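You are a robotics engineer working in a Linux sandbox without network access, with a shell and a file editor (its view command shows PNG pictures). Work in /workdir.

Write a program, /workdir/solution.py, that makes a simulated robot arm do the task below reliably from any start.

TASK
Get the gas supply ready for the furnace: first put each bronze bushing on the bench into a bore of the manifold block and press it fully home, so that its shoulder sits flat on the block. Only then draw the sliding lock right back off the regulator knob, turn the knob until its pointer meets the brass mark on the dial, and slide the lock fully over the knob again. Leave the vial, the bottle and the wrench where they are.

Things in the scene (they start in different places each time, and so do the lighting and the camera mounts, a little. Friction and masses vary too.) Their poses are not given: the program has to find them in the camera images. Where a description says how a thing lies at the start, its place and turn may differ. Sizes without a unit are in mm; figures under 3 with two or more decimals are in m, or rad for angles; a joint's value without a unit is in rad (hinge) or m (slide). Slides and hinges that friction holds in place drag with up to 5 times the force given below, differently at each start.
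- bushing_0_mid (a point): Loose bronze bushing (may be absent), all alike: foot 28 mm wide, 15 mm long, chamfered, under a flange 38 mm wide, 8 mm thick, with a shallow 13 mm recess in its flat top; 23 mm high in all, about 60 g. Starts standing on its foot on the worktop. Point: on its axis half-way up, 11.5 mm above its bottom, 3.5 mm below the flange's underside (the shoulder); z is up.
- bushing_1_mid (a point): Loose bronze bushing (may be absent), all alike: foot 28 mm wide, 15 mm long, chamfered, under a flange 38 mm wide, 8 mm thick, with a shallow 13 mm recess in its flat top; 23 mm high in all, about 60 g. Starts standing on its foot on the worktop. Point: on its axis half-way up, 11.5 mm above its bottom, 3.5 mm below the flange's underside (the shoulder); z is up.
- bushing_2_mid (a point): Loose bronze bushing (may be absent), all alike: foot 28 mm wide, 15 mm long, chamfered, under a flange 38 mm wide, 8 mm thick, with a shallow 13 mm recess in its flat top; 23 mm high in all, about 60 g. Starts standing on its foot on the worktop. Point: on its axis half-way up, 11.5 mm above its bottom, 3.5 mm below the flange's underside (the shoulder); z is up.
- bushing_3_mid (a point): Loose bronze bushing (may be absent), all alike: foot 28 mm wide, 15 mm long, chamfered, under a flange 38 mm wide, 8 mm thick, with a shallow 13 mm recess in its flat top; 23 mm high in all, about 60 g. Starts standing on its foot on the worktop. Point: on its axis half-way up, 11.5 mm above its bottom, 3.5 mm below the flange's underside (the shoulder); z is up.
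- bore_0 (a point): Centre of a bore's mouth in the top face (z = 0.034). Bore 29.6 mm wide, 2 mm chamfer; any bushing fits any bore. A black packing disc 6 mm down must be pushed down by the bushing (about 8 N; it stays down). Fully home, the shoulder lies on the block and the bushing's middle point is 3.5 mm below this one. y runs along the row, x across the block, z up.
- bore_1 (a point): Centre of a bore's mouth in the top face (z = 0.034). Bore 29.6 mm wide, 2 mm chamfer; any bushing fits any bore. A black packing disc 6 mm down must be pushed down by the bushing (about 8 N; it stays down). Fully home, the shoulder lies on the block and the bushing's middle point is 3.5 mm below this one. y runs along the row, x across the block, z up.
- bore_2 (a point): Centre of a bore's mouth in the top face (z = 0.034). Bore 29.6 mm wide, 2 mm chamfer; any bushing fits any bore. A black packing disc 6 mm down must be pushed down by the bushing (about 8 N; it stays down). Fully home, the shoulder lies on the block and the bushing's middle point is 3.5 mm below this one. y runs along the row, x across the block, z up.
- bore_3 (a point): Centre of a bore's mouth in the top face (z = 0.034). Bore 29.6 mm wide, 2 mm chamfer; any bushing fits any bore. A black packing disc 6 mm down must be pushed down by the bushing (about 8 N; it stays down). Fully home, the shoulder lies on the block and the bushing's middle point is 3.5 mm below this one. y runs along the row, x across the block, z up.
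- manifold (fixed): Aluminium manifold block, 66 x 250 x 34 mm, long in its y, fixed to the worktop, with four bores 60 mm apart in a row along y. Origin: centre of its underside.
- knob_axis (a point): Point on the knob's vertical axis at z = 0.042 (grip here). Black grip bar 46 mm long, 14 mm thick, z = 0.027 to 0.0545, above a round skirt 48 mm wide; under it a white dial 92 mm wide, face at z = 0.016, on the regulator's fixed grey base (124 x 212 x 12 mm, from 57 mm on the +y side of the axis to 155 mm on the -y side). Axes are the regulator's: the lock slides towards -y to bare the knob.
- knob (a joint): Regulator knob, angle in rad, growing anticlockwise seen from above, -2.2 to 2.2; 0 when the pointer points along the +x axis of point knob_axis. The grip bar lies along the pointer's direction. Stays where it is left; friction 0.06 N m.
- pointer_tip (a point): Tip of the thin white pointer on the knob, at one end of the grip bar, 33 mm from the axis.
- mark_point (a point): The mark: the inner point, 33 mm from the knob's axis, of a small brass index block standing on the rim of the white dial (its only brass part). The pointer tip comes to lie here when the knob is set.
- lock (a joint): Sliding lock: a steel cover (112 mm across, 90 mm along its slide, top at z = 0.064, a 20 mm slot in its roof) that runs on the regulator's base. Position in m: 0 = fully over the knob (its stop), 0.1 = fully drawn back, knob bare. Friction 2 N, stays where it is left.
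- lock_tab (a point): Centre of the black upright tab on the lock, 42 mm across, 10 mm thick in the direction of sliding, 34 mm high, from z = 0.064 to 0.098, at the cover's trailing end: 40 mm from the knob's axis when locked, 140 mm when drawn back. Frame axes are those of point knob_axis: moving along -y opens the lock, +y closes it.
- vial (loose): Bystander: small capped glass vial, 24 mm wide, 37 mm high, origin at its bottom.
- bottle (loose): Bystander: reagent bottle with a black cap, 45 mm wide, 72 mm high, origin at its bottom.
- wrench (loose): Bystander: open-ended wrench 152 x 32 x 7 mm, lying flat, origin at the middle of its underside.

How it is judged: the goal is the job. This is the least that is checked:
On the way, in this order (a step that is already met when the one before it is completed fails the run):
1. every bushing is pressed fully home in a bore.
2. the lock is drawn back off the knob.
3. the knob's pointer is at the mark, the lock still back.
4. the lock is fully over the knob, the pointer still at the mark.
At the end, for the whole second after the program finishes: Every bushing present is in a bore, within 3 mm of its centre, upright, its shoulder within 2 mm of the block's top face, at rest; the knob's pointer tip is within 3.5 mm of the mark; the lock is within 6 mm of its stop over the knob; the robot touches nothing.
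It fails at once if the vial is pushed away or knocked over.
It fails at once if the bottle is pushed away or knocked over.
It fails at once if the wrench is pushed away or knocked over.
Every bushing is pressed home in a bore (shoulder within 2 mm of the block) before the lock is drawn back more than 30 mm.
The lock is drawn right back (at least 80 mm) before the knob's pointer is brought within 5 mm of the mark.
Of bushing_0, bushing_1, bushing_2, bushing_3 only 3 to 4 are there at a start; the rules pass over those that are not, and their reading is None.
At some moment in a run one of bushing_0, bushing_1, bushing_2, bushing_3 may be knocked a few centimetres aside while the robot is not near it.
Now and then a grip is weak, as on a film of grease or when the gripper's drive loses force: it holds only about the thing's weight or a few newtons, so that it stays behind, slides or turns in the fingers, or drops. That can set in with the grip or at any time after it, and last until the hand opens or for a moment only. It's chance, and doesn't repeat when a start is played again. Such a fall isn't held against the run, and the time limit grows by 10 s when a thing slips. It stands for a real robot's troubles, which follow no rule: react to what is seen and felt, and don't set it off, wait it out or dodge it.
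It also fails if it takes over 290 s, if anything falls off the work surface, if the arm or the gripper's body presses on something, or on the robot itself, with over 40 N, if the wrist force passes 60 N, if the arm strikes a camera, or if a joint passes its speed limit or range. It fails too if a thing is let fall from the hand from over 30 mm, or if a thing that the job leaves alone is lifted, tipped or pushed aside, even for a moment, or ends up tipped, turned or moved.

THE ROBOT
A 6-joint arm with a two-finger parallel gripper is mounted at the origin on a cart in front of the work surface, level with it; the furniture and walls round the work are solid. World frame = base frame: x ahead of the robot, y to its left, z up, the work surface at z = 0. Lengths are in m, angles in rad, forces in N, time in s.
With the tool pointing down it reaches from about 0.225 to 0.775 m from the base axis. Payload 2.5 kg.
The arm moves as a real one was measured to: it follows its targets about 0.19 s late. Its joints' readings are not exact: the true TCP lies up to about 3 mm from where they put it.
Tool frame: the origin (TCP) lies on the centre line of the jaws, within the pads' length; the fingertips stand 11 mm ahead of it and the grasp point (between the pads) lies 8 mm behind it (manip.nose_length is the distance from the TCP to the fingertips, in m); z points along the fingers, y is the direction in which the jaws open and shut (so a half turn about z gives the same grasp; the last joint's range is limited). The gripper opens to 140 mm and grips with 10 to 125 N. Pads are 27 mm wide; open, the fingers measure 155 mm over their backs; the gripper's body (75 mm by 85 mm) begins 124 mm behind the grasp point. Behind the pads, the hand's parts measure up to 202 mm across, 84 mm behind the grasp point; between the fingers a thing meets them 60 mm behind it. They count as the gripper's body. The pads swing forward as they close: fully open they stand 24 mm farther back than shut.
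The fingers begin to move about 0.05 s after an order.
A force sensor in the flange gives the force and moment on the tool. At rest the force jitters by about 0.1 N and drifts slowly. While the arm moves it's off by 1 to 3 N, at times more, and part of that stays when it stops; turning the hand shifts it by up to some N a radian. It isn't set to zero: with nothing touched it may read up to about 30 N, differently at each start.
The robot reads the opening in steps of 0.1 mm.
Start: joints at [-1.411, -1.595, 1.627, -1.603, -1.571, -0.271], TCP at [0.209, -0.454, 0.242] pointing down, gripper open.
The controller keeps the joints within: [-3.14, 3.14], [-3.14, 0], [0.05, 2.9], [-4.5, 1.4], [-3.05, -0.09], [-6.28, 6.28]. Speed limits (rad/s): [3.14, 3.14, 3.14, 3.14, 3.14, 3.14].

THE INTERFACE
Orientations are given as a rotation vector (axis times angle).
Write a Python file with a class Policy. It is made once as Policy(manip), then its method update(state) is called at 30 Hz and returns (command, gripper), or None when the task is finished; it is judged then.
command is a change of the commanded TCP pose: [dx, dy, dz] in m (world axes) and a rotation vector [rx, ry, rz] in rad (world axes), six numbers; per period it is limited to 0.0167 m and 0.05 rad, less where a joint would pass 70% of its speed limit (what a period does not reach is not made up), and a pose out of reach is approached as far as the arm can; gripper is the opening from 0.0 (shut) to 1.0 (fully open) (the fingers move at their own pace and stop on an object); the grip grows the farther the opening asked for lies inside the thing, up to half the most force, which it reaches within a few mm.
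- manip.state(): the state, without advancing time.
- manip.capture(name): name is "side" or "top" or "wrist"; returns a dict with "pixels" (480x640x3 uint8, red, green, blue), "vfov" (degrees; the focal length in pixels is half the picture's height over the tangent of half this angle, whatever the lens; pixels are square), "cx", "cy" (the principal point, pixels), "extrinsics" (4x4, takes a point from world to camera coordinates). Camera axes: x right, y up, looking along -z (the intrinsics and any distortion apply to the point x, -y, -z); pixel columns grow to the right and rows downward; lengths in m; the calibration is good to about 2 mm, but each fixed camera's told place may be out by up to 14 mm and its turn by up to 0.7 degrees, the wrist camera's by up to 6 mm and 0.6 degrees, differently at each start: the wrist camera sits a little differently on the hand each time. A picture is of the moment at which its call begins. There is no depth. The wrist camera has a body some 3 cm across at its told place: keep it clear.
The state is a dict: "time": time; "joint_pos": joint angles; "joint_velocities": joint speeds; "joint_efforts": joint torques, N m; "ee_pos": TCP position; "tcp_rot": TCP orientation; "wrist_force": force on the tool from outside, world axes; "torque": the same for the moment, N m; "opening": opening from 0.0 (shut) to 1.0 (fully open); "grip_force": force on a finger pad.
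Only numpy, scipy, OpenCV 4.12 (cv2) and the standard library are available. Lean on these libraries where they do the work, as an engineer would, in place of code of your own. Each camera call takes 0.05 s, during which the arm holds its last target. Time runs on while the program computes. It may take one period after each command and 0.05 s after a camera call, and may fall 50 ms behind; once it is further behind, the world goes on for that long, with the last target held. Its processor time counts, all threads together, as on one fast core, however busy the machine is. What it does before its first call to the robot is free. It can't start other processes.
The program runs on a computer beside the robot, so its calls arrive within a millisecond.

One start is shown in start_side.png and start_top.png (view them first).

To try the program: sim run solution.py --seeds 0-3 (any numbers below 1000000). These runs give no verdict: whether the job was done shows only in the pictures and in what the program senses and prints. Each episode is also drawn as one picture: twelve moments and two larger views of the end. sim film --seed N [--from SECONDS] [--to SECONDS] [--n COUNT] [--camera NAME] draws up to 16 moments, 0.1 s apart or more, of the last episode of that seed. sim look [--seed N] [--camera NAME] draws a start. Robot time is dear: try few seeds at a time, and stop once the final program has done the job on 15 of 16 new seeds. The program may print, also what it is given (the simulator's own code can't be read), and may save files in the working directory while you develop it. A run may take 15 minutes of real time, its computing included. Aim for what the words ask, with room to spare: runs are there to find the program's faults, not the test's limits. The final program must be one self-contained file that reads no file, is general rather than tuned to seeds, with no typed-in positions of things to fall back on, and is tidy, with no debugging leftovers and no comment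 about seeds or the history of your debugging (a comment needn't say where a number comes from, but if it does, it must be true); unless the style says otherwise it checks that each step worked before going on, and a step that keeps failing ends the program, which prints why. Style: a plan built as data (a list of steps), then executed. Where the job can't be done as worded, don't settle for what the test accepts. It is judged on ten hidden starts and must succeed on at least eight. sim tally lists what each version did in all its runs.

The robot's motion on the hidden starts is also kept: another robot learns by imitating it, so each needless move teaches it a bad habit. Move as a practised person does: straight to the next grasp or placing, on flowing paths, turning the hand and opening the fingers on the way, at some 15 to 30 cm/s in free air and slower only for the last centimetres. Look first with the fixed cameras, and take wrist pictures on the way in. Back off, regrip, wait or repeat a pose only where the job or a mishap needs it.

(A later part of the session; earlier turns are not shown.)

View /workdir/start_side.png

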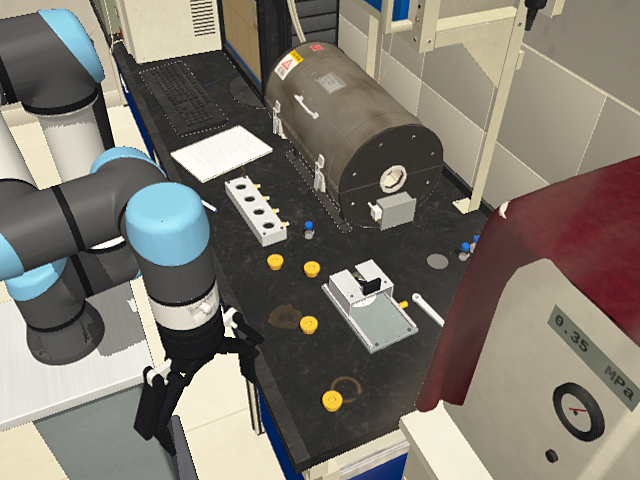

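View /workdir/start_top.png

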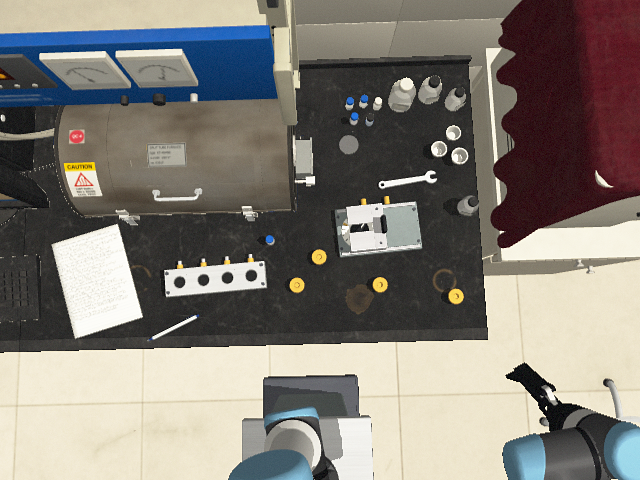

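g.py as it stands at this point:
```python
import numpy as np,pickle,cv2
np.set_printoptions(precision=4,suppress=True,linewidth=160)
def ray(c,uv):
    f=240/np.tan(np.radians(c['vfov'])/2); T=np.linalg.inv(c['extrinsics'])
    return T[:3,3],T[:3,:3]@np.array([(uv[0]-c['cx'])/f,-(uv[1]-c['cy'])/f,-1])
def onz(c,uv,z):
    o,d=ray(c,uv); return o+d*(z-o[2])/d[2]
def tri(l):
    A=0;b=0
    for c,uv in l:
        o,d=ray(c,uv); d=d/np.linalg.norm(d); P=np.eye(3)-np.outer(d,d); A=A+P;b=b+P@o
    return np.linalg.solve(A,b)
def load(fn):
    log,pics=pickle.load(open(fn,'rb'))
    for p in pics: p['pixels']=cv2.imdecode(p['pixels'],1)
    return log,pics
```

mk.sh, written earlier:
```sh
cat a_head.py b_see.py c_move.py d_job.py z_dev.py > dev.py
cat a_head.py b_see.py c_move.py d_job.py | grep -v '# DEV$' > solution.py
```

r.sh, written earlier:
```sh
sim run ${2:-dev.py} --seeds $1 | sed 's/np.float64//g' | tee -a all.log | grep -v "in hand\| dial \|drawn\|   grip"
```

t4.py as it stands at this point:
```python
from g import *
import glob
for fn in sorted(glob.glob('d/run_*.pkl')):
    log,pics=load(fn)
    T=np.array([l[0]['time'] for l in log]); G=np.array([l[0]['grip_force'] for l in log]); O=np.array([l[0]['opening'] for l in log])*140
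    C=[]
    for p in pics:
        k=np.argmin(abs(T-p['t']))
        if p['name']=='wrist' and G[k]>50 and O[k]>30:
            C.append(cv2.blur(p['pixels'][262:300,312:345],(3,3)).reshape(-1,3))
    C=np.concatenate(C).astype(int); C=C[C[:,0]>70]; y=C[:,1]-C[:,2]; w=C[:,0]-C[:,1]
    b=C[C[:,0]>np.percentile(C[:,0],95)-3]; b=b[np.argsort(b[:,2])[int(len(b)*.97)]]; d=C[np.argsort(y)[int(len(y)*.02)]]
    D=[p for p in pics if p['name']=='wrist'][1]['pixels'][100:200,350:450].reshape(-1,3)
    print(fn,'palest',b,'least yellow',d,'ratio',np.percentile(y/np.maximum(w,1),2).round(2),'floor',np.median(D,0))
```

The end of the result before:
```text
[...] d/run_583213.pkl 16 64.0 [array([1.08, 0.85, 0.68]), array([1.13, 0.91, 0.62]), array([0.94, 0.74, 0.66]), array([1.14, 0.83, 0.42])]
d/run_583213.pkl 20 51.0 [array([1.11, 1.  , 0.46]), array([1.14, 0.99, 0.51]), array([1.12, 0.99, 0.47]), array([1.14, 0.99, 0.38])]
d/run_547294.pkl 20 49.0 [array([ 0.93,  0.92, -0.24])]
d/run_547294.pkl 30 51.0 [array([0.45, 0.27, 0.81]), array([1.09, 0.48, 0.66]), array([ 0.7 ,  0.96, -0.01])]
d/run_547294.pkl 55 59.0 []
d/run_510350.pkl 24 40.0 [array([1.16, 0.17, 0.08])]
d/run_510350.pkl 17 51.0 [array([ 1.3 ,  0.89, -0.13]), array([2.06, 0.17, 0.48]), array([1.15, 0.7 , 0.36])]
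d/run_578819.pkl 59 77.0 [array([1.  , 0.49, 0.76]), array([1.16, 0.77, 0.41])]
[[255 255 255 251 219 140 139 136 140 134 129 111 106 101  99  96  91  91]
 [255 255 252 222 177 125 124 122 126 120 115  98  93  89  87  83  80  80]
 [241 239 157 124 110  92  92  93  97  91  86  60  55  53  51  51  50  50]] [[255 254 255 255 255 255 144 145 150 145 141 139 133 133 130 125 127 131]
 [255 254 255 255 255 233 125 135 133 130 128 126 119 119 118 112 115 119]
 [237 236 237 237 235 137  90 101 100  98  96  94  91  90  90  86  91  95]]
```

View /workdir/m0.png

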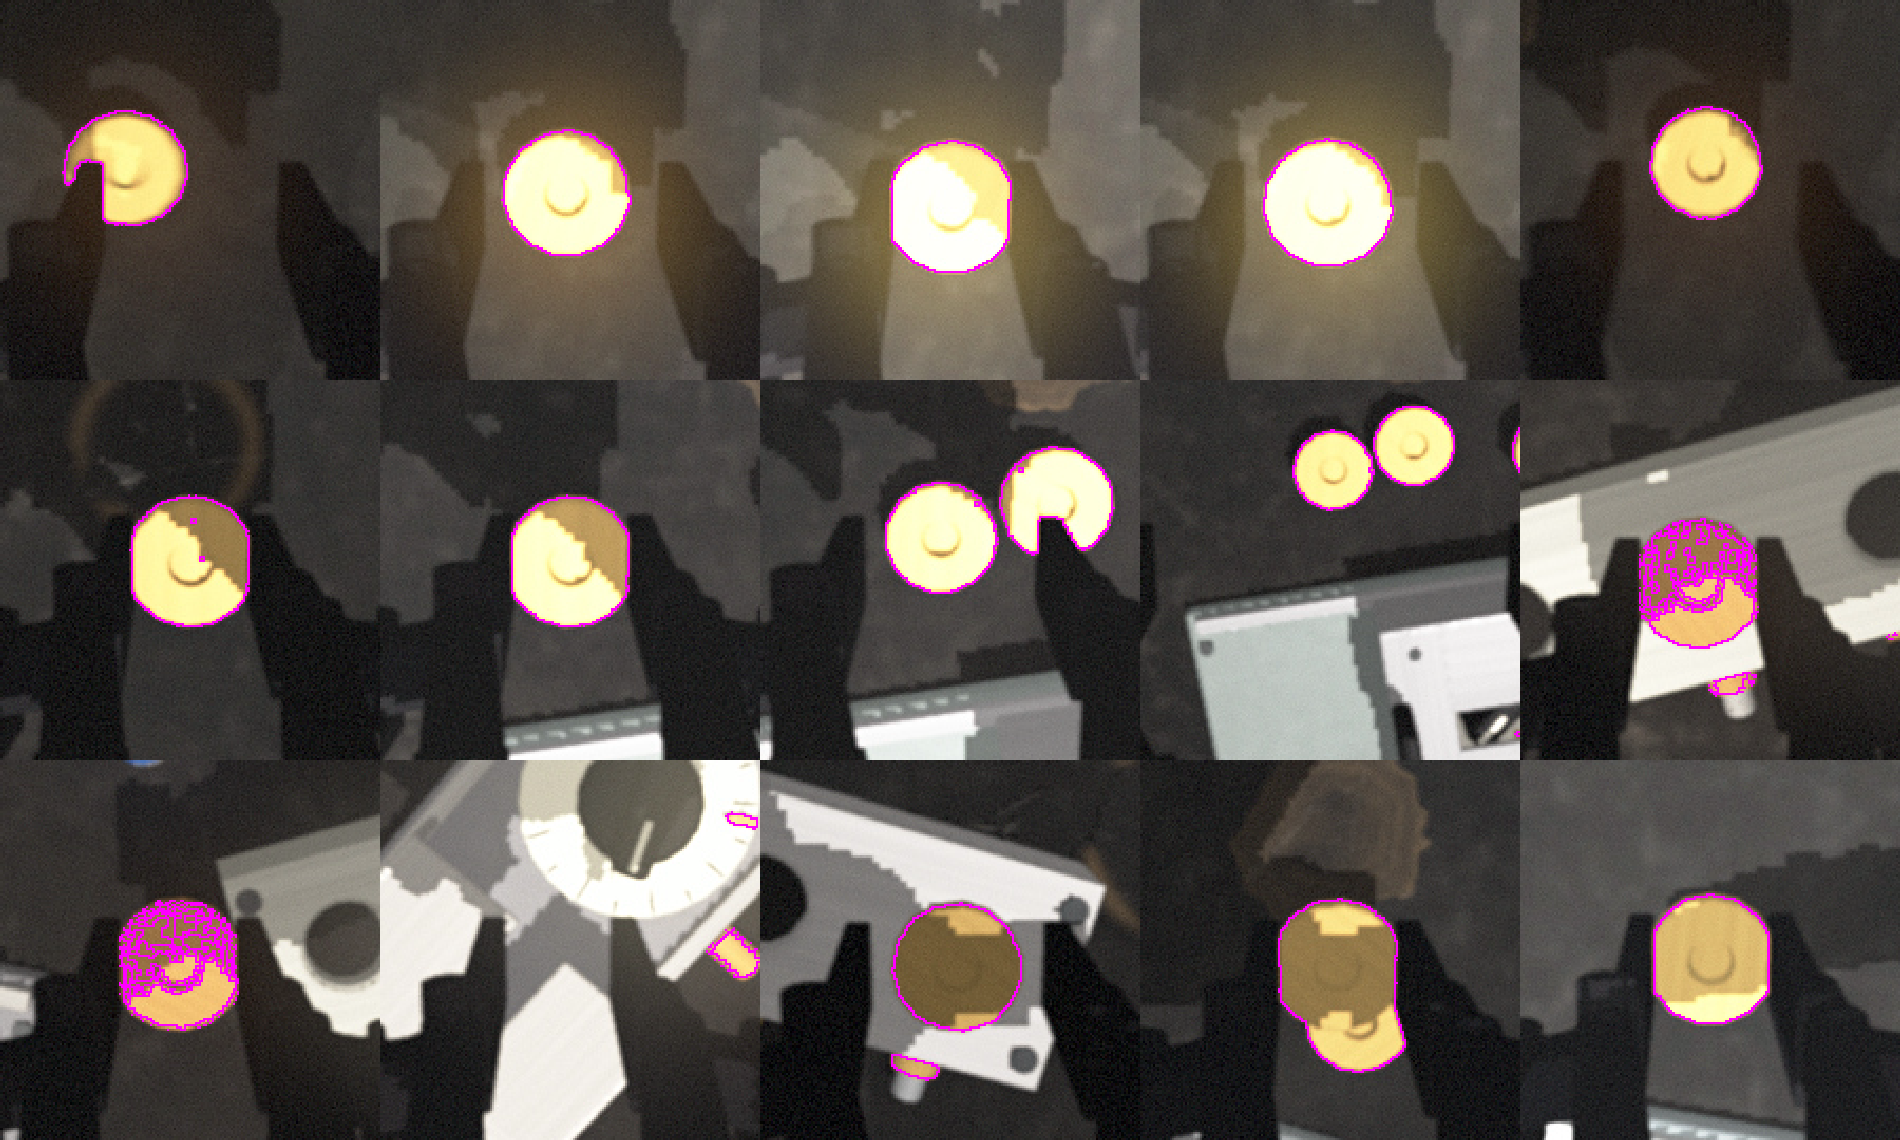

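```bash
cd /workdir; cat > t6.py <<'E'
from g import load
import glob
exec(open('solution.py').read())
np.set_printoptions(precision=2,suppress=True,linewidth=160)
for fn in sorted(glob.glob('d/run_*.pkl')):
    log,pics=load(fn); S=[];B=[]
    T=np.array([l[0]['time'] for l in log]); G=np.array([l[0]['grip_force'] for l in log]); O=np.array([l[0]['opening'] for l in log])*140
    for p in pics[:70]:
        if p['name']!='wrist': continue
        v=View(p,WRIST,np.zeros((2,3))); x=p['x']; x=x if len(x)==28 else np.r_[x[:12],0,x[12:]]
        im=cv2.blur(p['pixels'].astype('f4'),(3,3)); med=np.median(v.green)
        if med>62: continue
        k=np.argmin(abs(T-p['t']))
        if G[k]>50 and O[k]>30: B.append(im[270:295,318:340].reshape(-1,3))
        P=np.array([.43,-.19,0])+np.array([ring(r) for r in (.005,.01,.015,.02,.025,.03)]); u=v.project(x,P)
        if u[...,1].max()<235 and u.min()>0 and u.max()<640 and min(np.linalg.norm(x[20:].reshape(-1,2)-(.43,-.19),axis=1))>.07: S.append(v.sample(x,P,im).reshape(-1,3))
    def f(C,q):
        if not len(C): return None
        C=np.concatenate(C); y=C[:,1]-C[:,2]; w=C[:,0]-C[:,1]; m=y>12
        return np.array([np.percentile(y,q),np.percentile(y[m]/np.maximum(w[m],1),q),np.percentile((y+w)[m]/C[m,0],q)]) if m.any() else None
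    print(fn,'stain',f(S,99),f(S,80),'bush',f(B,1))
E
python3 t6.py
```

```text
d/run_501455.pkl stain None None bush [31.56  1.62  0.46]
d/run_502165.pkl stain None None bush [37.22  1.51  0.4 ]
d/run_510107.pkl stain [12.21  1.35  0.31] [1.86 1.11 0.29] bush [29.33  1.24  0.37]
d/run_510304.pkl stain [11.47  1.3   0.28] [1.58 1.29 0.28] bush [36.44  1.63  0.48]
d/run_510350.pkl stain [11.07  1.2   0.28] [1.66 1.2  0.28] bush [36.22  1.63  0.48]
d/run_514042.pkl stain [11.78  1.4   0.31] [1.81 1.26 0.29] bush [35.89  1.57  0.52]
d/run_532870.pkl stain [11.53  1.25  0.28] [2.   1.21 0.28] bush [36.44  1.47  0.46]
d/run_533510.pkl stain None None bush None
d/run_547294.pkl stain [15.88  1.15  0.34] [4.13 1.02 0.32] bush [41.56  1.06  0.43]
d/run_558530.pkl stain None None bush [35.67  1.59  0.44]
d/run_558814.pkl stain [12.6   1.3   0.32] [1.96 1.14 0.31] bush [42.22  1.77  0.46]
d/run_567396.pkl stain [16.08  1.01  0.35] [3.59 0.96 0.34] bush [33.22  1.27  0.56]
d/run_567929.pkl stain [13.34  1.01  0.36] [3.51 0.93 0.35] bush [33.44  1.27  0.56]
d/run_572317.pkl stain [15.27  1.14  0.33] [3.19 1.01 0.32] bush [34.89  1.35  0.44]
d/run_578819.pkl stain [12.9   1.44  0.26] [1.8  1.34 0.25] bush [37.22  1.89  0.49]
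d/run_581214.pkl stain [12.21  1.45  0.27] [1.98 1.35 0.26] bush [37.5   1.89  0.49]
d/run_583213.pkl stain [12.57  1.38  0.31] [2.16 1.12 0.29] bush [47.    1.59  0.3 ]
d/run_590776.pkl stain None None bush [34.33  1.82  0.51]
d/run_591310.pkl stain [14.42  1.09  0.33] [4.02 0.98 0.32] bush [35.89  1.22  0.43]
```

```bash
cd /workdir && cat a_head.py b_see.py
```

```bash
cd /workdir && cat c_move.py
```

```bash
cd /workdir && cat d_job.py; cat mk.sh r.sh ed.py hook.py z_dev.py
```

```text
"""Seat the bushings in the manifold, then unlock, set and relock the regulator knob.

Scene   finds the things in the pictures; one Kalman filter holds their places and the cameras' mounting errors.
Room    knows what stands on the bench and shapes the hand's paths round it.
Hand    turns fingertip poses into commands.
Policy  builds the plan, a list of steps, and executes it; each step checks its result and is retried if it fails.

A pose is (x, y, z, yaw, lean) of the point between the fingertips. The wrist camera is on the side that yaw points
to, and lean tips the hand's body towards that side. Lengths are in m, angles in rad, forces in N.
"""
from collections import deque, namedtuple
from itertools import product

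import cv2
import numpy as np
from scipy.optimize import linear_sum_assignment
from scipy.spatial.transform import Rotation

cv2.setNumThreads(1)

# The things' sizes.
FLANGE_R, FOOT_R, SHOULDER_Z, BUSHING_H = 0.019, 0.014, 0.015, 0.023
LYING_TILT = np.arctan2(SHOULDER_Z - 0.0015, FLANGE_R - FOOT_R)     # of a bushing's axis when it lies on its side
BLOCK_HALF, BLOCK_H = (0.033, 0.125), 0.034
BORE_Y, BORE_R, BORE_CHAMFER, DISC_DEPTH = (-0.09, -0.03, 0.03, 0.09), 0.0148, 0.002, 0.006
BASE_X, BASE_Y, BASE_H = 0.062, (-0.155, 0.057), 0.012
COVER_HALF, COVER_H, LOCK_TRAVEL = (0.056, 0.045), 0.064, 0.1
TAB_HALF, TAB_Y, TAB_TOP = (0.021, 0.005), -0.04, 0.098
DIAL_R, DIAL_Z, SKIRT_R, SKIRT_TOP, BAR_TOP, BAR_THICK, KNOB_RANGE = 0.046, 0.016, 0.024, 0.027, 0.0545, 0.014, 2.2
VIAL_R, VIAL_H, BOTTLE_R, BOTTLE_H = 0.012, 0.037, 0.0225, 0.072
# Details measured in the pictures: screw heads on the regulator's base and on the lock, the middle of the mark.
BASE_SCREWS = [(x, y, 0.013) for x in (-0.0415, 0.0415) for y in (-0.148, 0.05)]
COVER_SCREWS = [(x, -0.03, 0.0645) for x in (-0.043, 0.043)]
MARK_R, MARK_Z = 0.0405, 0.0185
# Fixed furniture that the hand must keep off: the furnace, a cylinder lying along y, and the corner of the hood.
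FURNACE_FRONT, FURNACE_END, FURNACE_R, FURNACE_AXIS_Z = 0.64, 0.008, 0.148, 0.155
HOOD_FRONT, HOOD_SIDE, HOOD_H = 0.54, -0.485, 0.52

PERIOD, LAG, FULL_OPENING, PAD_HALF = 1 / 30, 0.19, 0.14, 0.0135
UP = np.array([0.0, 0.0, 1.0])


class Setback(Exception):
    """A step did not work; the message says why."""


def turn(yaw):
    c, s = np.cos(yaw), np.sin(yaw)
    return np.array([[c, -s, 0], [s, c, 0], [0, 0, 1]])


def placed(frame, points):
    """World coordinates of points given in a frame (x, y, yaw) on the bench."""
    return np.asarray(points, float) @ turn(frame[2]).T + (frame[0], frame[1], 0)


def local(frame, points):
    return (np.asarray(points, float) - (frame[0], frame[1], 0)) @ turn(frame[2])


def wrap(angle, span=2 * np.pi):
    return (angle + span / 2) % span - span / 2


def ease(u):
    u = np.clip(u, 0, 1)
    return u * u * (3 - 2 * u)


def ring(radius, count=40):
    a = np.linspace(0, 2 * np.pi, count, endpoint=False)
    return radius * np.c_[np.cos(a), np.sin(a), 0 * a]


def box(half, low, high):
    return np.array([(x, y, z) for x in (-half[0], half[0]) for y in (-half[1], half[1]) for z in (low, high)])


def bushing_parts(tilt, direction):
    """Rim points of the flange and of the foot about the flange's centre, the top tilted towards `direction`."""
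    rotation = Rotation.from_euler("ZY", [direction, tilt]).as_matrix()
    middle = (SHOULDER_Z + BUSHING_H) / 2
    return [np.concatenate([ring(radius, 20) + (z - middle) * UP for radius, z in rims]) @ rotation.T
            for rims in (((FLANGE_R, SHOULDER_Z), (FLANGE_R, BUSHING_H)),
                         ((FOOT_R - 0.0015, 0), (FOOT_R, 0.0015), (FOOT_R, SHOULDER_Z)))]


# ---------------------------------------------------------------------------------------------------- seeing

# The scene's state: the cameras' errors of place and turn, the wrist picture's delay, the things' places.
WRIST, TOP, DELAY = slice(0, 6), slice(6, 12), 12
BLOCK, REGULATOR, LOCK = slice(13, 16), slice(16, 19), slice(19, 20)

Blob = namedtuple("Blob", "pixel area contour")
Lie = namedtuple("Lie", "centre floor tilt direction")    # how a bushing lies; centre is that of its flange


def slopes_of(image):
    return [cv2.Sobel(image, -1, dx, 1 - dx, scale=1 / 8) for dx in (1, 0)]


def within_reach(point):
    on_furnace = point[0] > FURNACE_FRONT and point[1] > FURNACE_END
    return 0.25 < np.hypot(point[0], point[1]) < 0.85 and not on_furnace


def silhouette(outlines, shape, origin=(0, 0)):
    """A mask of the convex outlines (pixels) for a window of the picture."""
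    mask = np.zeros(shape, np.uint8)
    for outline in outlines:
        cv2.fillConvexPoly(mask, cv2.convexHull(np.int32((outline - origin) * 16)), 1, cv2.LINE_8, 4)
    return mask


class View:
    """One picture. Its geometry depends on the scene's state x, which holds the camera's errors.

    A wrist picture also trails its told pose by part of the exposure, so it is given the hand's `motion`.
    """

    def __init__(self, shot, error, motion):
        self.pixels, self.error, self.motion = shot["pixels"], error, motion
        self.extrinsics = np.asarray(shot["extrinsics"], float)
        self.focal = len(self.pixels) / 2 / np.tan(np.radians(shot["vfov"]) / 2)
        self.centre = np.array([shot["cx"], shot["cy"]])
        self.red, self.green, self.blue = cv2.split(self.pixels.astype(np.float32))
        self.brass = self.find_brass()
        self.slopes = slopes_of(self.red)

    def find_brass(self):
        """Mask of bronze and brass, lit or in shade.

        Over the dark bench the camera opens up, until lit bronze is white within a yellow rim and casts a glow.
        """
        yellow, warm = self.green - self.blue, self.red - self.green
        least = 22 + 1.1 * max(np.median(self.green[::8, ::8]) - 60, 0) * (self.error == WRIST)
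        mask = (yellow > min(least, 60)) & (yellow > 1.1 * warm) & (yellow + warm > np.minimum(0.28 * self.red, 55))
        rims, _ = cv2.findContours(mask.astype(np.uint8), cv2.RETR_EXTERNAL, cv2.CHAIN_APPROX_SIMPLE)
        enclosed = cv2.drawContours(np.zeros(mask.shape, np.uint8), rims, -1, 1, -1)
        return mask | (enclosed & (self.red > 240))

    def pose(self, x):
        error = x[self.error]
        twist = cv2.Rodrigues(error[3:])[0]
        rotation, (velocity, spin) = twist @ self.extrinsics[:3, :3], self.motion * x[DELAY]
        return rotation @ cv2.Rodrigues(spin)[0], rotation @ velocity + twist @ self.extrinsics[:3, 3] + error[:3]

    def project(self, x, points):
        rotation, shift = self.pose(x)
        seen = points @ rotation.T + shift
        return self.centre + self.focal * seen[..., :2] * (-1, 1) / seen[..., 2:]

    def ray(self, x, pixels):
        rotation, shift = self.pose(x)
        across = (np.asarray(pixels, float) - self.centre) / self.focal * (1, -1)
        return -shift @ rotation, np.concatenate([across, -np.ones_like(across[..., :1])], -1) @ rotation

    def locate(self, x, pixels, height):
        """Where pixels lie if they show something at this height."""
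        origin, direction = self.ray(x, pixels)
        return origin + direction * (height - origin[2]) / direction[..., 2:]

    def scale(self, x, point):
        """Pixels per metre on a level surface at this point."""
        origin, a, b = self.project(x, point + np.array([[0, 0, 0], [1e-3, 0, 0], [0, 1e-3, 0]]))
        return np.sqrt(abs(np.linalg.det([a - origin, b - origin]))) * 1e3

    def shows(self, pixel):
        return 0 < pixel[0] < self.pixels.shape[1] and 0 < pixel[1] < self.pixels.shape[0]

    def sample(self, x, points, image):
        return cv2.remap(image, self.project(x, points).astype(np.float32), None, cv2.INTER_LINEAR)

    @staticmethod
    def blobs(mask, width):
        """The patches of a mask, without whatever is thinner than `width` pixels."""
        core = cv2.getStructuringElement(cv2.MORPH_ELLIPSE, (int(width) | 1,) * 2)
        mask = cv2.morphologyEx(mask.astype(np.uint8), cv2.MORPH_OPEN, core)
        contours, _ = cv2.findContours(mask, cv2.RETR_EXTERNAL, cv2.CHAIN_APPROX_NONE)
        return [Blob(np.array([m["m10"], m["m01"]]) / m["m00"], m["m00"] + len(c) / 2, c)
                for m, c in zip(map(cv2.moments, contours), contours) if m["m00"] > 0]

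    def brass_at(self, pixel):
        return self.shows(pixel) and cv2.getRectSubPix(self.brass, (7, 7), tuple(pixel)).mean() > 0.5

    def match(self, outline, bright, reach, slopes=None, facing=None):
        """Slide a convex outline (pixels) onto the picture's edges; `bright` if its inside is the lighter side.

        With `facing`, only the half of the outline on that side is used, at its given size.
        Returns the shift, its covariance, the share of the outline that lies on edges, and how much larger it looks.
        """
        hull = cv2.convexHull(outline.astype(np.float32))[:, 0].astype(float)
        sides = np.roll(hull, -1, 0) - hull
        lengths = np.linalg.norm(sides, axis=1)
        ends = np.cumsum(lengths)
        along = (np.arange(48) + 0.5) / 48 * ends[-1]
        side = np.searchsorted(ends, along)
        tangents = sides[side] / lengths[side, None]
        points = hull[side] + tangents * (along - ends[side] + lengths[side])[:, None]
        normals = tangents[:, ::-1] * (1, -1)
        if facing is not None:
            points, normals = points[normals @ facing > 0], normals[normals @ facing > 0]
        priors = np.diag([0.01, 0.01, 0.5 if facing is None else 100])

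        def contrast(places, n):
            gx, gy = (cv2.remap(g, places.astype(np.float32), None, cv2.INTER_LINEAR) for g in slopes or self.slopes)
            return np.maximum((gx * n[..., 0] + gy * n[..., 1]) * (-1 if bright else 1), 0)

        steps = np.arange(-int(reach), int(reach) + 1)
        shifts = np.stack(np.meshgrid(steps, steps), -1).reshape(-1, 1, 2)
        found = contrast(points[::2] + shifts, normals[::2])
        shift = shifts[np.argmax((found / (found + 15)).sum(1)), 0].astype(float)
        offsets, design = np.arange(-2.5, 2.6, 0.5), np.c_[normals, np.ones(len(normals))]
        for _ in range(2):
            found = contrast(points[:, None] + shift + normals[:, None] * offsets[:, None], normals[:, None])
            peak = np.maximum(found - 0.6 * found.max(1, keepdims=True), 0)
            edge = peak @ offsets / (peak.sum(1) + 1e-9)
            usable = (found.max(1) > 5) & (abs(offsets[found.argmax(1)]) < 2.5)
            weights = usable * 1.0
            for _ in range(4):
                spread = np.linalg.inv(design.T @ (design * weights[:, None]) + priors)
                fit = spread @ design.T @ (weights * edge)
                weights = usable / (1 + ((edge - design @ fit) / 0.5) ** 4)
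            shift += fit[:2]
        return shift, spread[:2, :2] + 0.35 ** 2 * np.eye(2), weights.mean(), fit[2]


class Bushing:
    def __init__(self, slot):
        self.slot = slot            # its x and y in the scene's state
        self.status = "loose"       # or "held", "lost", "entered" (in a bore but not home), "seated"
        self.floor = 0.0            # height of what it stands on
        self.bore = None            # the bore it is seated in
        self.seen = -np.inf         # when the wrist camera last confirmed it
        self.jammed = False         # whether pressing it has failed
        self.moves = 0              # how often it has turned up somewhere else


class Scene:
    """What the cameras tell about the bench."""

    def __init__(self, manip, hand):
        self.manip, self.hand = manip, hand
        self.x = np.zeros(LOCK.stop + 2 * len(BORE_Y))
        self.cov = np.zeros((len(self.x),) * 2)
        self.reset(WRIST, 0, np.repeat([0.0035, 0.006], 3))
        self.reset(TOP, 0, np.repeat([0.008, 0.007], 3))
        self.x[DELAY], self.cov[DELAY, DELAY] = 0.005, 0.005 ** 2
        self.bushings, self.bystanders = [], []
        self.free_spots = []        # where bushings stood at the start
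        self.overview = None
        self.linked = False         # whether the two cameras have seen something in common
        self.top_time = hand.time   # of the last picture from above

    def capture(self, name):
        if name == "top":
            self.top_time = self.hand.time
            return View(self.manip.capture(name), TOP, np.zeros((2, 3)))
        return View(self.manip.capture(name), WRIST, self.hand.motion)

    # Places, as functions of the state.

    def bore(self, index, x=None, z=BLOCK_H):
        return placed((self.x if x is None else x)[BLOCK], (0, BORE_Y[index], z))

    def nearest_bore(self, point):
        return min(range(len(BORE_Y)), key=lambda i: np.linalg.norm(self.bore(i) - point))

    def on_regulator(self, points, x=None):
        return placed((self.x if x is None else x)[REGULATOR], points)

    def on_lock(self, points, x=None):
        x = self.x if x is None else x
        return self.on_regulator(np.asarray(points) - (0, x[LOCK][0], 0), x)

    def top_of(self, bushing, x=None):
        return np.r_[(self.x if x is None else x)[bushing.slot], bushing.floor + BUSHING_H]

    @property
    def lock(self):
        return self.x[LOCK][0]

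    @property
    def heading(self):
        return self.x[REGULATOR][2]

    # The filter.

    def reset(self, slot, value, sigma):
        self.x[slot] = value
        self.cov[slot, :] = self.cov[:, slot] = 0
        self.cov[slot, slot] = np.diag(np.broadcast_to(sigma, self.x[slot].shape) ** 2)

    def expect(self, view, place):
        """The pixel at which place(state) should appear, and its derivative by the state."""
        here = place(self.x)
        pixel = view.project(self.x, here)
        jacobian = np.zeros((2, len(self.x)))
        for i in np.r_[view.error, DELAY:len(self.x)]:
            x = self.x.copy()
            x[i] += 1e-5
            point = here if i <= DELAY else place(x)
            if i <= DELAY or (point != here).any():
                jacobian[:, i] = (view.project(x, point) - pixel) / 1e-5
        return pixel, jacobian

    def fuse(self, jacobian, miss, noise):
        """Take in a measurement, unless it contradicts what is known."""
        smear = (0.001 + 0.15 * abs(self.x[DELAY])) * jacobian[:, DELAY]     # a moving camera blurs along its motion
        total = np.linalg.inv(jacobian @ self.cov @ jacobian.T + noise + np.outer(smear, smear))
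        if miss @ total @ miss > 25:
            return False
        gain = self.cov @ jacobian.T @ total
        self.x += gain @ miss
        self.cov -= gain @ jacobian @ self.cov
        self.cov = (self.cov + self.cov.T) / 2
        return True

    def track(self, view, place, shape, bright, most, share=0.7, blur=0.0):
        """Look for an outline, `shape` about `place`, within `most` pixels of where it is expected."""
        if not view.shows(view.project(self.x, place(self.x))):
            return False
        _, jacobian = self.expect(view, place)
        reach = 2 + 3 * np.sqrt(np.linalg.eigvalsh(jacobian @ self.cov @ jacobian.T)[1])
< truncated lines 325-345 >
...    self.reset(LOCK, 0.012, 0.012)
        self.tie(view, BLOCK, BLOCK_H)
        self.tie(view, REGULATOR, BASE_H)
        self.see_bores(view)
        self.see_base(view)
        self.see_lock(view)
        for point, pixel, _ in self.standing(view)[:len(BORE_Y)]:
            self.add_bushing(view, point, pixel)
        if not self.bushings:
            raise Setback("no bushing is to be seen on the bench")
        self.find_bystanders(view)

    def tie(self, view, slot, height):
        """Record that a thing's rough place was read off this view, and so shares the camera's error."""
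        _, jacobian = self.expect(view, lambda x: np.r_[x[slot][:2], height])
        self.fuse(jacobian, np.zeros(2), 1.5 ** 2 * np.eye(2))

    def find_slab(self, view, half, height, holes, name):
        """The frame of a light rectangle with dark holes on the dark bench, by template matching within reach."""
        cell, margin, low = 0.004, 0.012, np.array([0.25, -0.6])
        grid = np.stack(np.meshgrid(np.arange(165), np.arange(290), indexing="ij"), -1) * cell + low
        plan = view.sample(self.x, np.dstack([grid, np.full(grid.shape[:2], height)]), view.green)
        plan = np.clip((plan - 70) / 50, 0, 1)
        size = int(np.hypot(half[0] + margin, half[1] + margin) / cell)
        steps = np.arange(-size, size + 1) * cell
        cells = np.stack(np.meshgrid(steps, steps, [0], indexing="ij"), -1)[:, :, 0]
        plan = cv2.copyMakeBorder(plan, *[size] * 4, cv2.BORDER_CONSTANT, value=0.5)

        def fit(yaw):
            inside = local((0, 0, yaw), cells)[..., :2]
            outside = (abs(inside) - half).max(-1)
            face = np.clip(0.5 - outside / cell, 0, 1)
            border = np.clip(0.5 - (outside - margin) / cell, 0, 1) - face
            bored = sum((np.linalg.norm(inside - (0, y), axis=-1) < BORE_R for y in holes), np.zeros_like(face))
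            dark = border / border.sum() + bored / max(bored.sum(), 1)
            template = (face - bored) / (face - bored).sum() - dark / dark.sum()
            _, score, _, (j, i) = cv2.minMaxLoc(cv2.matchTemplate(plan, template.astype(np.float32), cv2.TM_CCORR))
            return score, *grid[i, j], yaw

        best = max(map(fit, np.radians(np.arange(-90, 90, 9))))
        best = max(map(fit, best[3] + np.radians([-4, -2, 0, 2, 4])))
        if best[0] < 0.55:
            raise Setback(f"the {name} is not to be seen")
        return np.array(best[1:])

    def find_bystanders(self, view):
        """Vials by their blue caps, bottles as compact grey patches: (pixel, its height, radius, top)."""
        scale = view.scale(self.x, self.bore(0))
        for blob in view.blobs(view.blue - view.red > 70, 0.008 * scale):
            if blob.area < (0.04 * scale) ** 2:
                self.bystanders.append((blob.pixel, VIAL_H, VIAL_R, VIAL_H))
        patch = np.ones((int(0.08 * scale),) * 2, np.uint8)
        bench = cv2.morphologyEx(cv2.medianBlur(view.green, 5), cv2.MORPH_OPEN, patch)
        for blob in view.blobs((view.green > bench + 24) & (view.red - view.blue < 25), 0.016 * scale):
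            point = view.locate(self.x, blob.pixel, BOTTLE_H / 3)
            if 0.023 < np.sqrt(blob.area) / scale < 0.07 and self.floor_at(point, 0.01) == 0 and within_reach(point):
                self.bystanders.append((blob.pixel, BOTTLE_H / 3, BOTTLE_R + 0.004, BOTTLE_H))

    def floor_at(self, point, margin=0.0):
        """Height of the surface under a point."""
        if (abs(local(self.x[BLOCK], point)[:2]) < np.add(BLOCK_HALF, margin)).all():
            return BLOCK_H
        x, y, _ = local(self.x[REGULATOR], point)
        if abs(x) < COVER_HALF[0] + margin and abs(y + self.lock) < COVER_HALF[1] + margin:
            return COVER_H
        return BASE_H if abs(x) < BASE_X + margin and BASE_Y[0] - margin < y < BASE_Y[1] + margin else 0.0

    # Later looks.

    def glance(self, loaded=False):
        """Take a wrist picture and refine everything that it shows; `loaded` if a bushing is in the hand."""
        view = self.capture("wrist")
        if not self.linked and self.hand.time > self.top_time + 0.5:    # so that a knock is not taken for a camera's error
            self.see_bushings(self.capture("top"))
        # The arm's own error changes from place to place, so older pictures count a little less.
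        drifting = np.r_[0:3, BLOCK.start:BLOCK.stop - 1, REGULATOR.start:REGULATOR.stop - 1, LOCK.stop:len(self.x)]
        self.cov[drifting, drifting] += 0.00007 ** 2
        for bushing in self.see_bushings(view, loaded):
            bushing.seen, self.linked = self.hand.time, True
        self.see_bores(view)
        for screw in BASE_SCREWS:
            self.track(view, lambda x: self.on_regulator(screw, x), ring(0.0036), False, 9, 0.8, 0.3)
        self.see_lock(view)
        return view

    def see_bores(self, view):
        for i in set(range(len(BORE_Y))) - {b.bore for b in self.bushings}:
            self.track(view, lambda x: self.bore(i, x, BLOCK_H - BORE_CHAMFER), ring(BORE_R), False, 28, 0.6)

    def see_base(self, view):
        """Each end of the regulator's base, from its corners and the stretch of its sides next to them."""
        for end, other in (BASE_Y, BASE_Y[::-1]):
            shape = box((BASE_X, 0.03), 0, 0) @ turn(self.heading).T
            middle = (0, end + 0.03 * np.sign(other - end), BASE_H)
            self.track(view, lambda x: self.on_regulator(middle, x), shape, True, 20, 0.35, 0.4)

    def see_lock(self, view):
        half = (TAB_TOP - COVER_H) / 2
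        shape = box(TAB_HALF, -half, half) @ turn(self.heading).T
        self.track(view, lambda x: self.on_lock((0, TAB_Y, COVER_H + half), x), shape, False, 28, 0.55, 0.6)
        if view.error == WRIST:
            for screw in COVER_SCREWS:
                self.track(view, lambda x: self.on_lock(screw, x), ring(0.0027), False, 9, 0.8, 0.3)

    def standing(self, view):
        """Bushings that stand on the bench, best first: (point on top, its pixel, the pixel's covariance)."""
        found = []
        for blob in view.blobs(view.brass, 7):
            point = view.locate(self.x, blob.pixel, BUSHING_H)
            size = blob.area / (np.pi * (FLANGE_R * view.scale(self.x, point)) ** 2)
            if 0.6 < size < 1.7 and self.floor_at(point, 0.005) == 0 and within_reach(point):
                shift, noise, share, growth = view.match(view.project(self.x, point + ring(FLANGE_R)), True, 8)
                if share > 0.62 and -0.9 < growth < 1.2:
                    pixel = blob.pixel + shift
                    found.append((share, view.locate(self.x, pixel, BUSHING_H), pixel, noise))
        return [f[1:] for f in sorted(found, key=lambda f: -f[0])]

    def add_bushing(self, view, point, pixel):
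        first = LOCK.stop + 2 * len(self.bushings)
        self.bushings.append(Bushing(slice(first, first + 2)))
        self.relocate(view, self.bushings[-1], point, pixel)
        self.free_spots.append(point[:2])
        return self.bushings[-1]

    def relocate(self, view, bushing, point, pixel):
        bushing.moves += np.linalg.norm(point[:2] - self.x[bushing.slot]) > 0.006
        self.reset(bushing.slot, point[:2], 0.05)
        expected, jacobian = self.expect(view, lambda x: self.top_of(bushing, x))
        self.fuse(jacobian, pixel - expected, 0.25 * np.eye(2))

    def see_bushings(self, view, loaded=False):
        """Match the bushings in a picture with the loose ones, following any that has been knocked aside."""
        loose = [b for b in self.bushings if b.status == "loose"]
        found = self.standing(view)
        if loaded:
            fingertips = view.project(self.x, self.hand.tip)
            found = [f for f in found if np.linalg.norm(f[1] - fingertips) > 60]
            loose = [b for b in loose if np.linalg.norm(view.project(self.x, self.top_of(b)) - fingertips) > 60]
        apart = np.array([np.linalg.norm(f[0] - self.top_of(b)) for b in loose for f in found])
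        apart = apart.reshape(len(loose), len(found))
        # One that a finger partly hides, or that stands on something, is looked for where it was.
        seen = [b for b, row in zip(loose, apart) if (b.floor or (row > FLANGE_R).all())
                and view.brass_at(view.project(self.x, self.top_of(b)))
                and (b.floor or self.track(view, lambda x: self.top_of(b, x), ring(FLANGE_R), True, 8, 0.5, 0.3))]
        apart[[b in seen or b.floor > 0 for b in loose]] = 1
        for i, j in zip(*linear_sum_assignment(np.sqrt(apart))):
            bushing, (point, pixel, noise) = loose[i], found[j]
            if apart[i, j] < 0.12:
                expected, jacobian = self.expect(view, lambda x: self.top_of(bushing, x))
                if not self.fuse(jacobian, pixel - expected, noise):
                    self.relocate(view, bushing, point, pixel)
                seen.append(bushing)
        return seen

    def flange_pixel(self, view, top, like=None):
        """The pixel of a bushing's top that is near the point `top`, or None if there is none.

        It is measured on the rim's far side, where no wall shows. A bushing in the hand looks the same in every
        picture, so it may be expected as in an earlier one, `like`.
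        """
        like = like or view
        pixel, below = like.project(self.x, np.array([top, top - 0.01 * UP]))
        shift, _, share, _ = view.match(like.project(self.x, top + ring(FLANGE_R)), True, 9,
                                        slopes_of(view.red - view.blue), pixel - below)
        return pixel + shift if share > 0.35 and view.brass_at(pixel + shift) else None

    def see_gripped(self, view, top):
        """Use that a gripped bushing lies on the jaws' centre line to correct the wrist camera; gives its pixel."""
        pixel = self.flange_pixel(view, top)
        expected, jacobian = self.expect(view, lambda x: top)
        if pixel is None:
            return expected
        self.fuse(jacobian, pixel - expected, np.diag([0.5, 30]) ** 2)
        return pixel

    def seat_error(self, view, bore):
        """How far a bushing in this bore appears from its seated place, or None if none stands in it."""
        seated = self.bore(bore, z=BLOCK_H + BUSHING_H - SHOULDER_Z)
        for proud in (0, SHOULDER_Z - DISC_DEPTH):
            pixel = self.flange_pixel(view, seated + proud * UP)
            if pixel is not None:
                error = np.linalg.norm(view.locate(self.x, pixel, seated[2]) - seated)
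                return error if error < 0.006 else None
        return None

    def stray(self, view, near):
        """The patch of bronze nearest to a point that is no known bushing, and roughly where it is; or None."""
        known = [view.project(self.x, self.top_of(b) - 0.004 * UP + 1.05 * part)
                 for b in self.bushings if b.status != "lost" for part in bushing_parts(0, 0)]
        scale = view.scale(self.x, view.locate(self.x, view.centre, FLANGE_R))
        found = []
        for blob in view.blobs(view.brass > silhouette(known, view.brass.shape), 0.017 * scale):
            point = view.locate(self.x, blob.pixel, 0.015)
            point = view.locate(self.x, blob.pixel, 0.015 + self.floor_at(point))
            if blob.area > (0.02 * scale) ** 2 and within_reach(point):
                found.append((np.linalg.norm((point - near)[:2]), blob, point))
        return min(found, key=lambda f: f[0])[1:] if found else None

    def lie_of(self, view, blob, point):
        """How the bushing that makes this patch lies, or None if it cannot be told from here."""
        origin = blob.pixel.astype(int) - 60
        seen = cv2.drawContours(np.zeros((120, 120), np.uint8), [blob.contour], 0, 1, -1, offset=tuple(-origin))

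        def fit(floor, tilt, direction):
            parts = bushing_parts(tilt, direction)
            centre = view.locate(self.x, blob.pixel, floor - np.concatenate(parts)[:, 2].min())
            for _ in range(2):
                shape = silhouette([view.project(self.x, centre + part) for part in parts], seen.shape, origin)
                m = cv2.moments(shape)
                miss = blob.pixel - origin - np.array([m["m10"], m["m01"]]) / m["m00"]
                centre = view.locate(self.x, view.project(self.x, centre) + miss, centre[2])
            return (shape & seen).sum() / (shape | seen).sum(), Lie(centre, floor, tilt, direction)

        floor = self.floor_at(point)
        if floor == BLOCK_H and np.linalg.norm((self.bore(self.nearest_bore(point)) - point)[:2]) < 0.008:
            floor -= DISC_DEPTH
        fits = [fit(floor, tilt, direction) for tilt in (0.5, LYING_TILT) for direction in np.arange(0, 6.2, 0.35)]
        best = max(fits, key=lambda f: f[0])[1]
        fits = [fit(floor, best.tilt, best.direction + d) for d in (-0.2, -0.1, 0, 0.1, 0.2)]
        fits += [(overlap + 0.01, lie) for overlap, lie in (fit(floor, 0, 0), fit(floor, np.pi, 0))]
        overlap, lie = max(fits, key=lambda f: f[0])
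        print("   lie", [round(f[0], 3) for f in fits], lie)  # DEV
        return lie if overlap > 0.82 else None

    def put_in_bore(self, bushing, bore, home):
        bushing.status, bushing.bore, bushing.floor = "seated" if home else "entered", bore, BLOCK_H - SHOULDER_Z
        self.reset(bushing.slot, self.bore(bore)[:2], 0.001)

    def read_dial(self, view):
        """The pointer's and the mark's angles in the regulator's frame (None if hidden), and the mark's doubt."""
        self.track(view, lambda x: self.on_regulator((0, 0, DIAL_Z), x), ring(DIAL_R), True, 9, 0.45, 0.3)
        angles = np.radians(np.arange(-180, 180))
        along = np.c_[np.cos(angles), np.sin(angles), 0 * angles]
        across = np.cross(UP, along)

        def strip(radii, offset, z, image):
            points = along[:, None] * radii[:, None] + across[:, None] * offset + z * UP
            return view.sample(self.x, self.on_regulator(points), image)

        def peak(score, least):
            if score.max() < least:
                return None
            near = wrap(angles - angles[score.argmax()])
            weights = np.maximum(score - 0.4 * score.max(), 0) * (abs(near) < 0.35)
            return wrap(angles[score.argmax()] + near @ weights / weights.sum())

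        # The pointer's end of the black bar bears a white line.
        line, left, right = (strip(np.linspace(0.01, 0.02, 8), o, BAR_TOP, view.green) for o in (0, 0.0045, -0.0045))
        pointer = peak(np.maximum(line - np.maximum(left, right), 0).mean(1), 35)
        mark = peak(strip(MARK_R + np.linspace(-0.003, 0.003, 7), 0, MARK_Z, np.float32(view.brass)).mean(1), 0.6)
        if mark is None:
            return pointer, None, np.inf
        # Seen from the side, the block's wall makes its middle less certain.
        camera = local(self.x[REGULATOR], view.ray(self.x, view.centre)[0]) @ turn(mark)
        return pointer, mark, np.hypot(0.008, 0.06 * camera[1] / camera[2])
```

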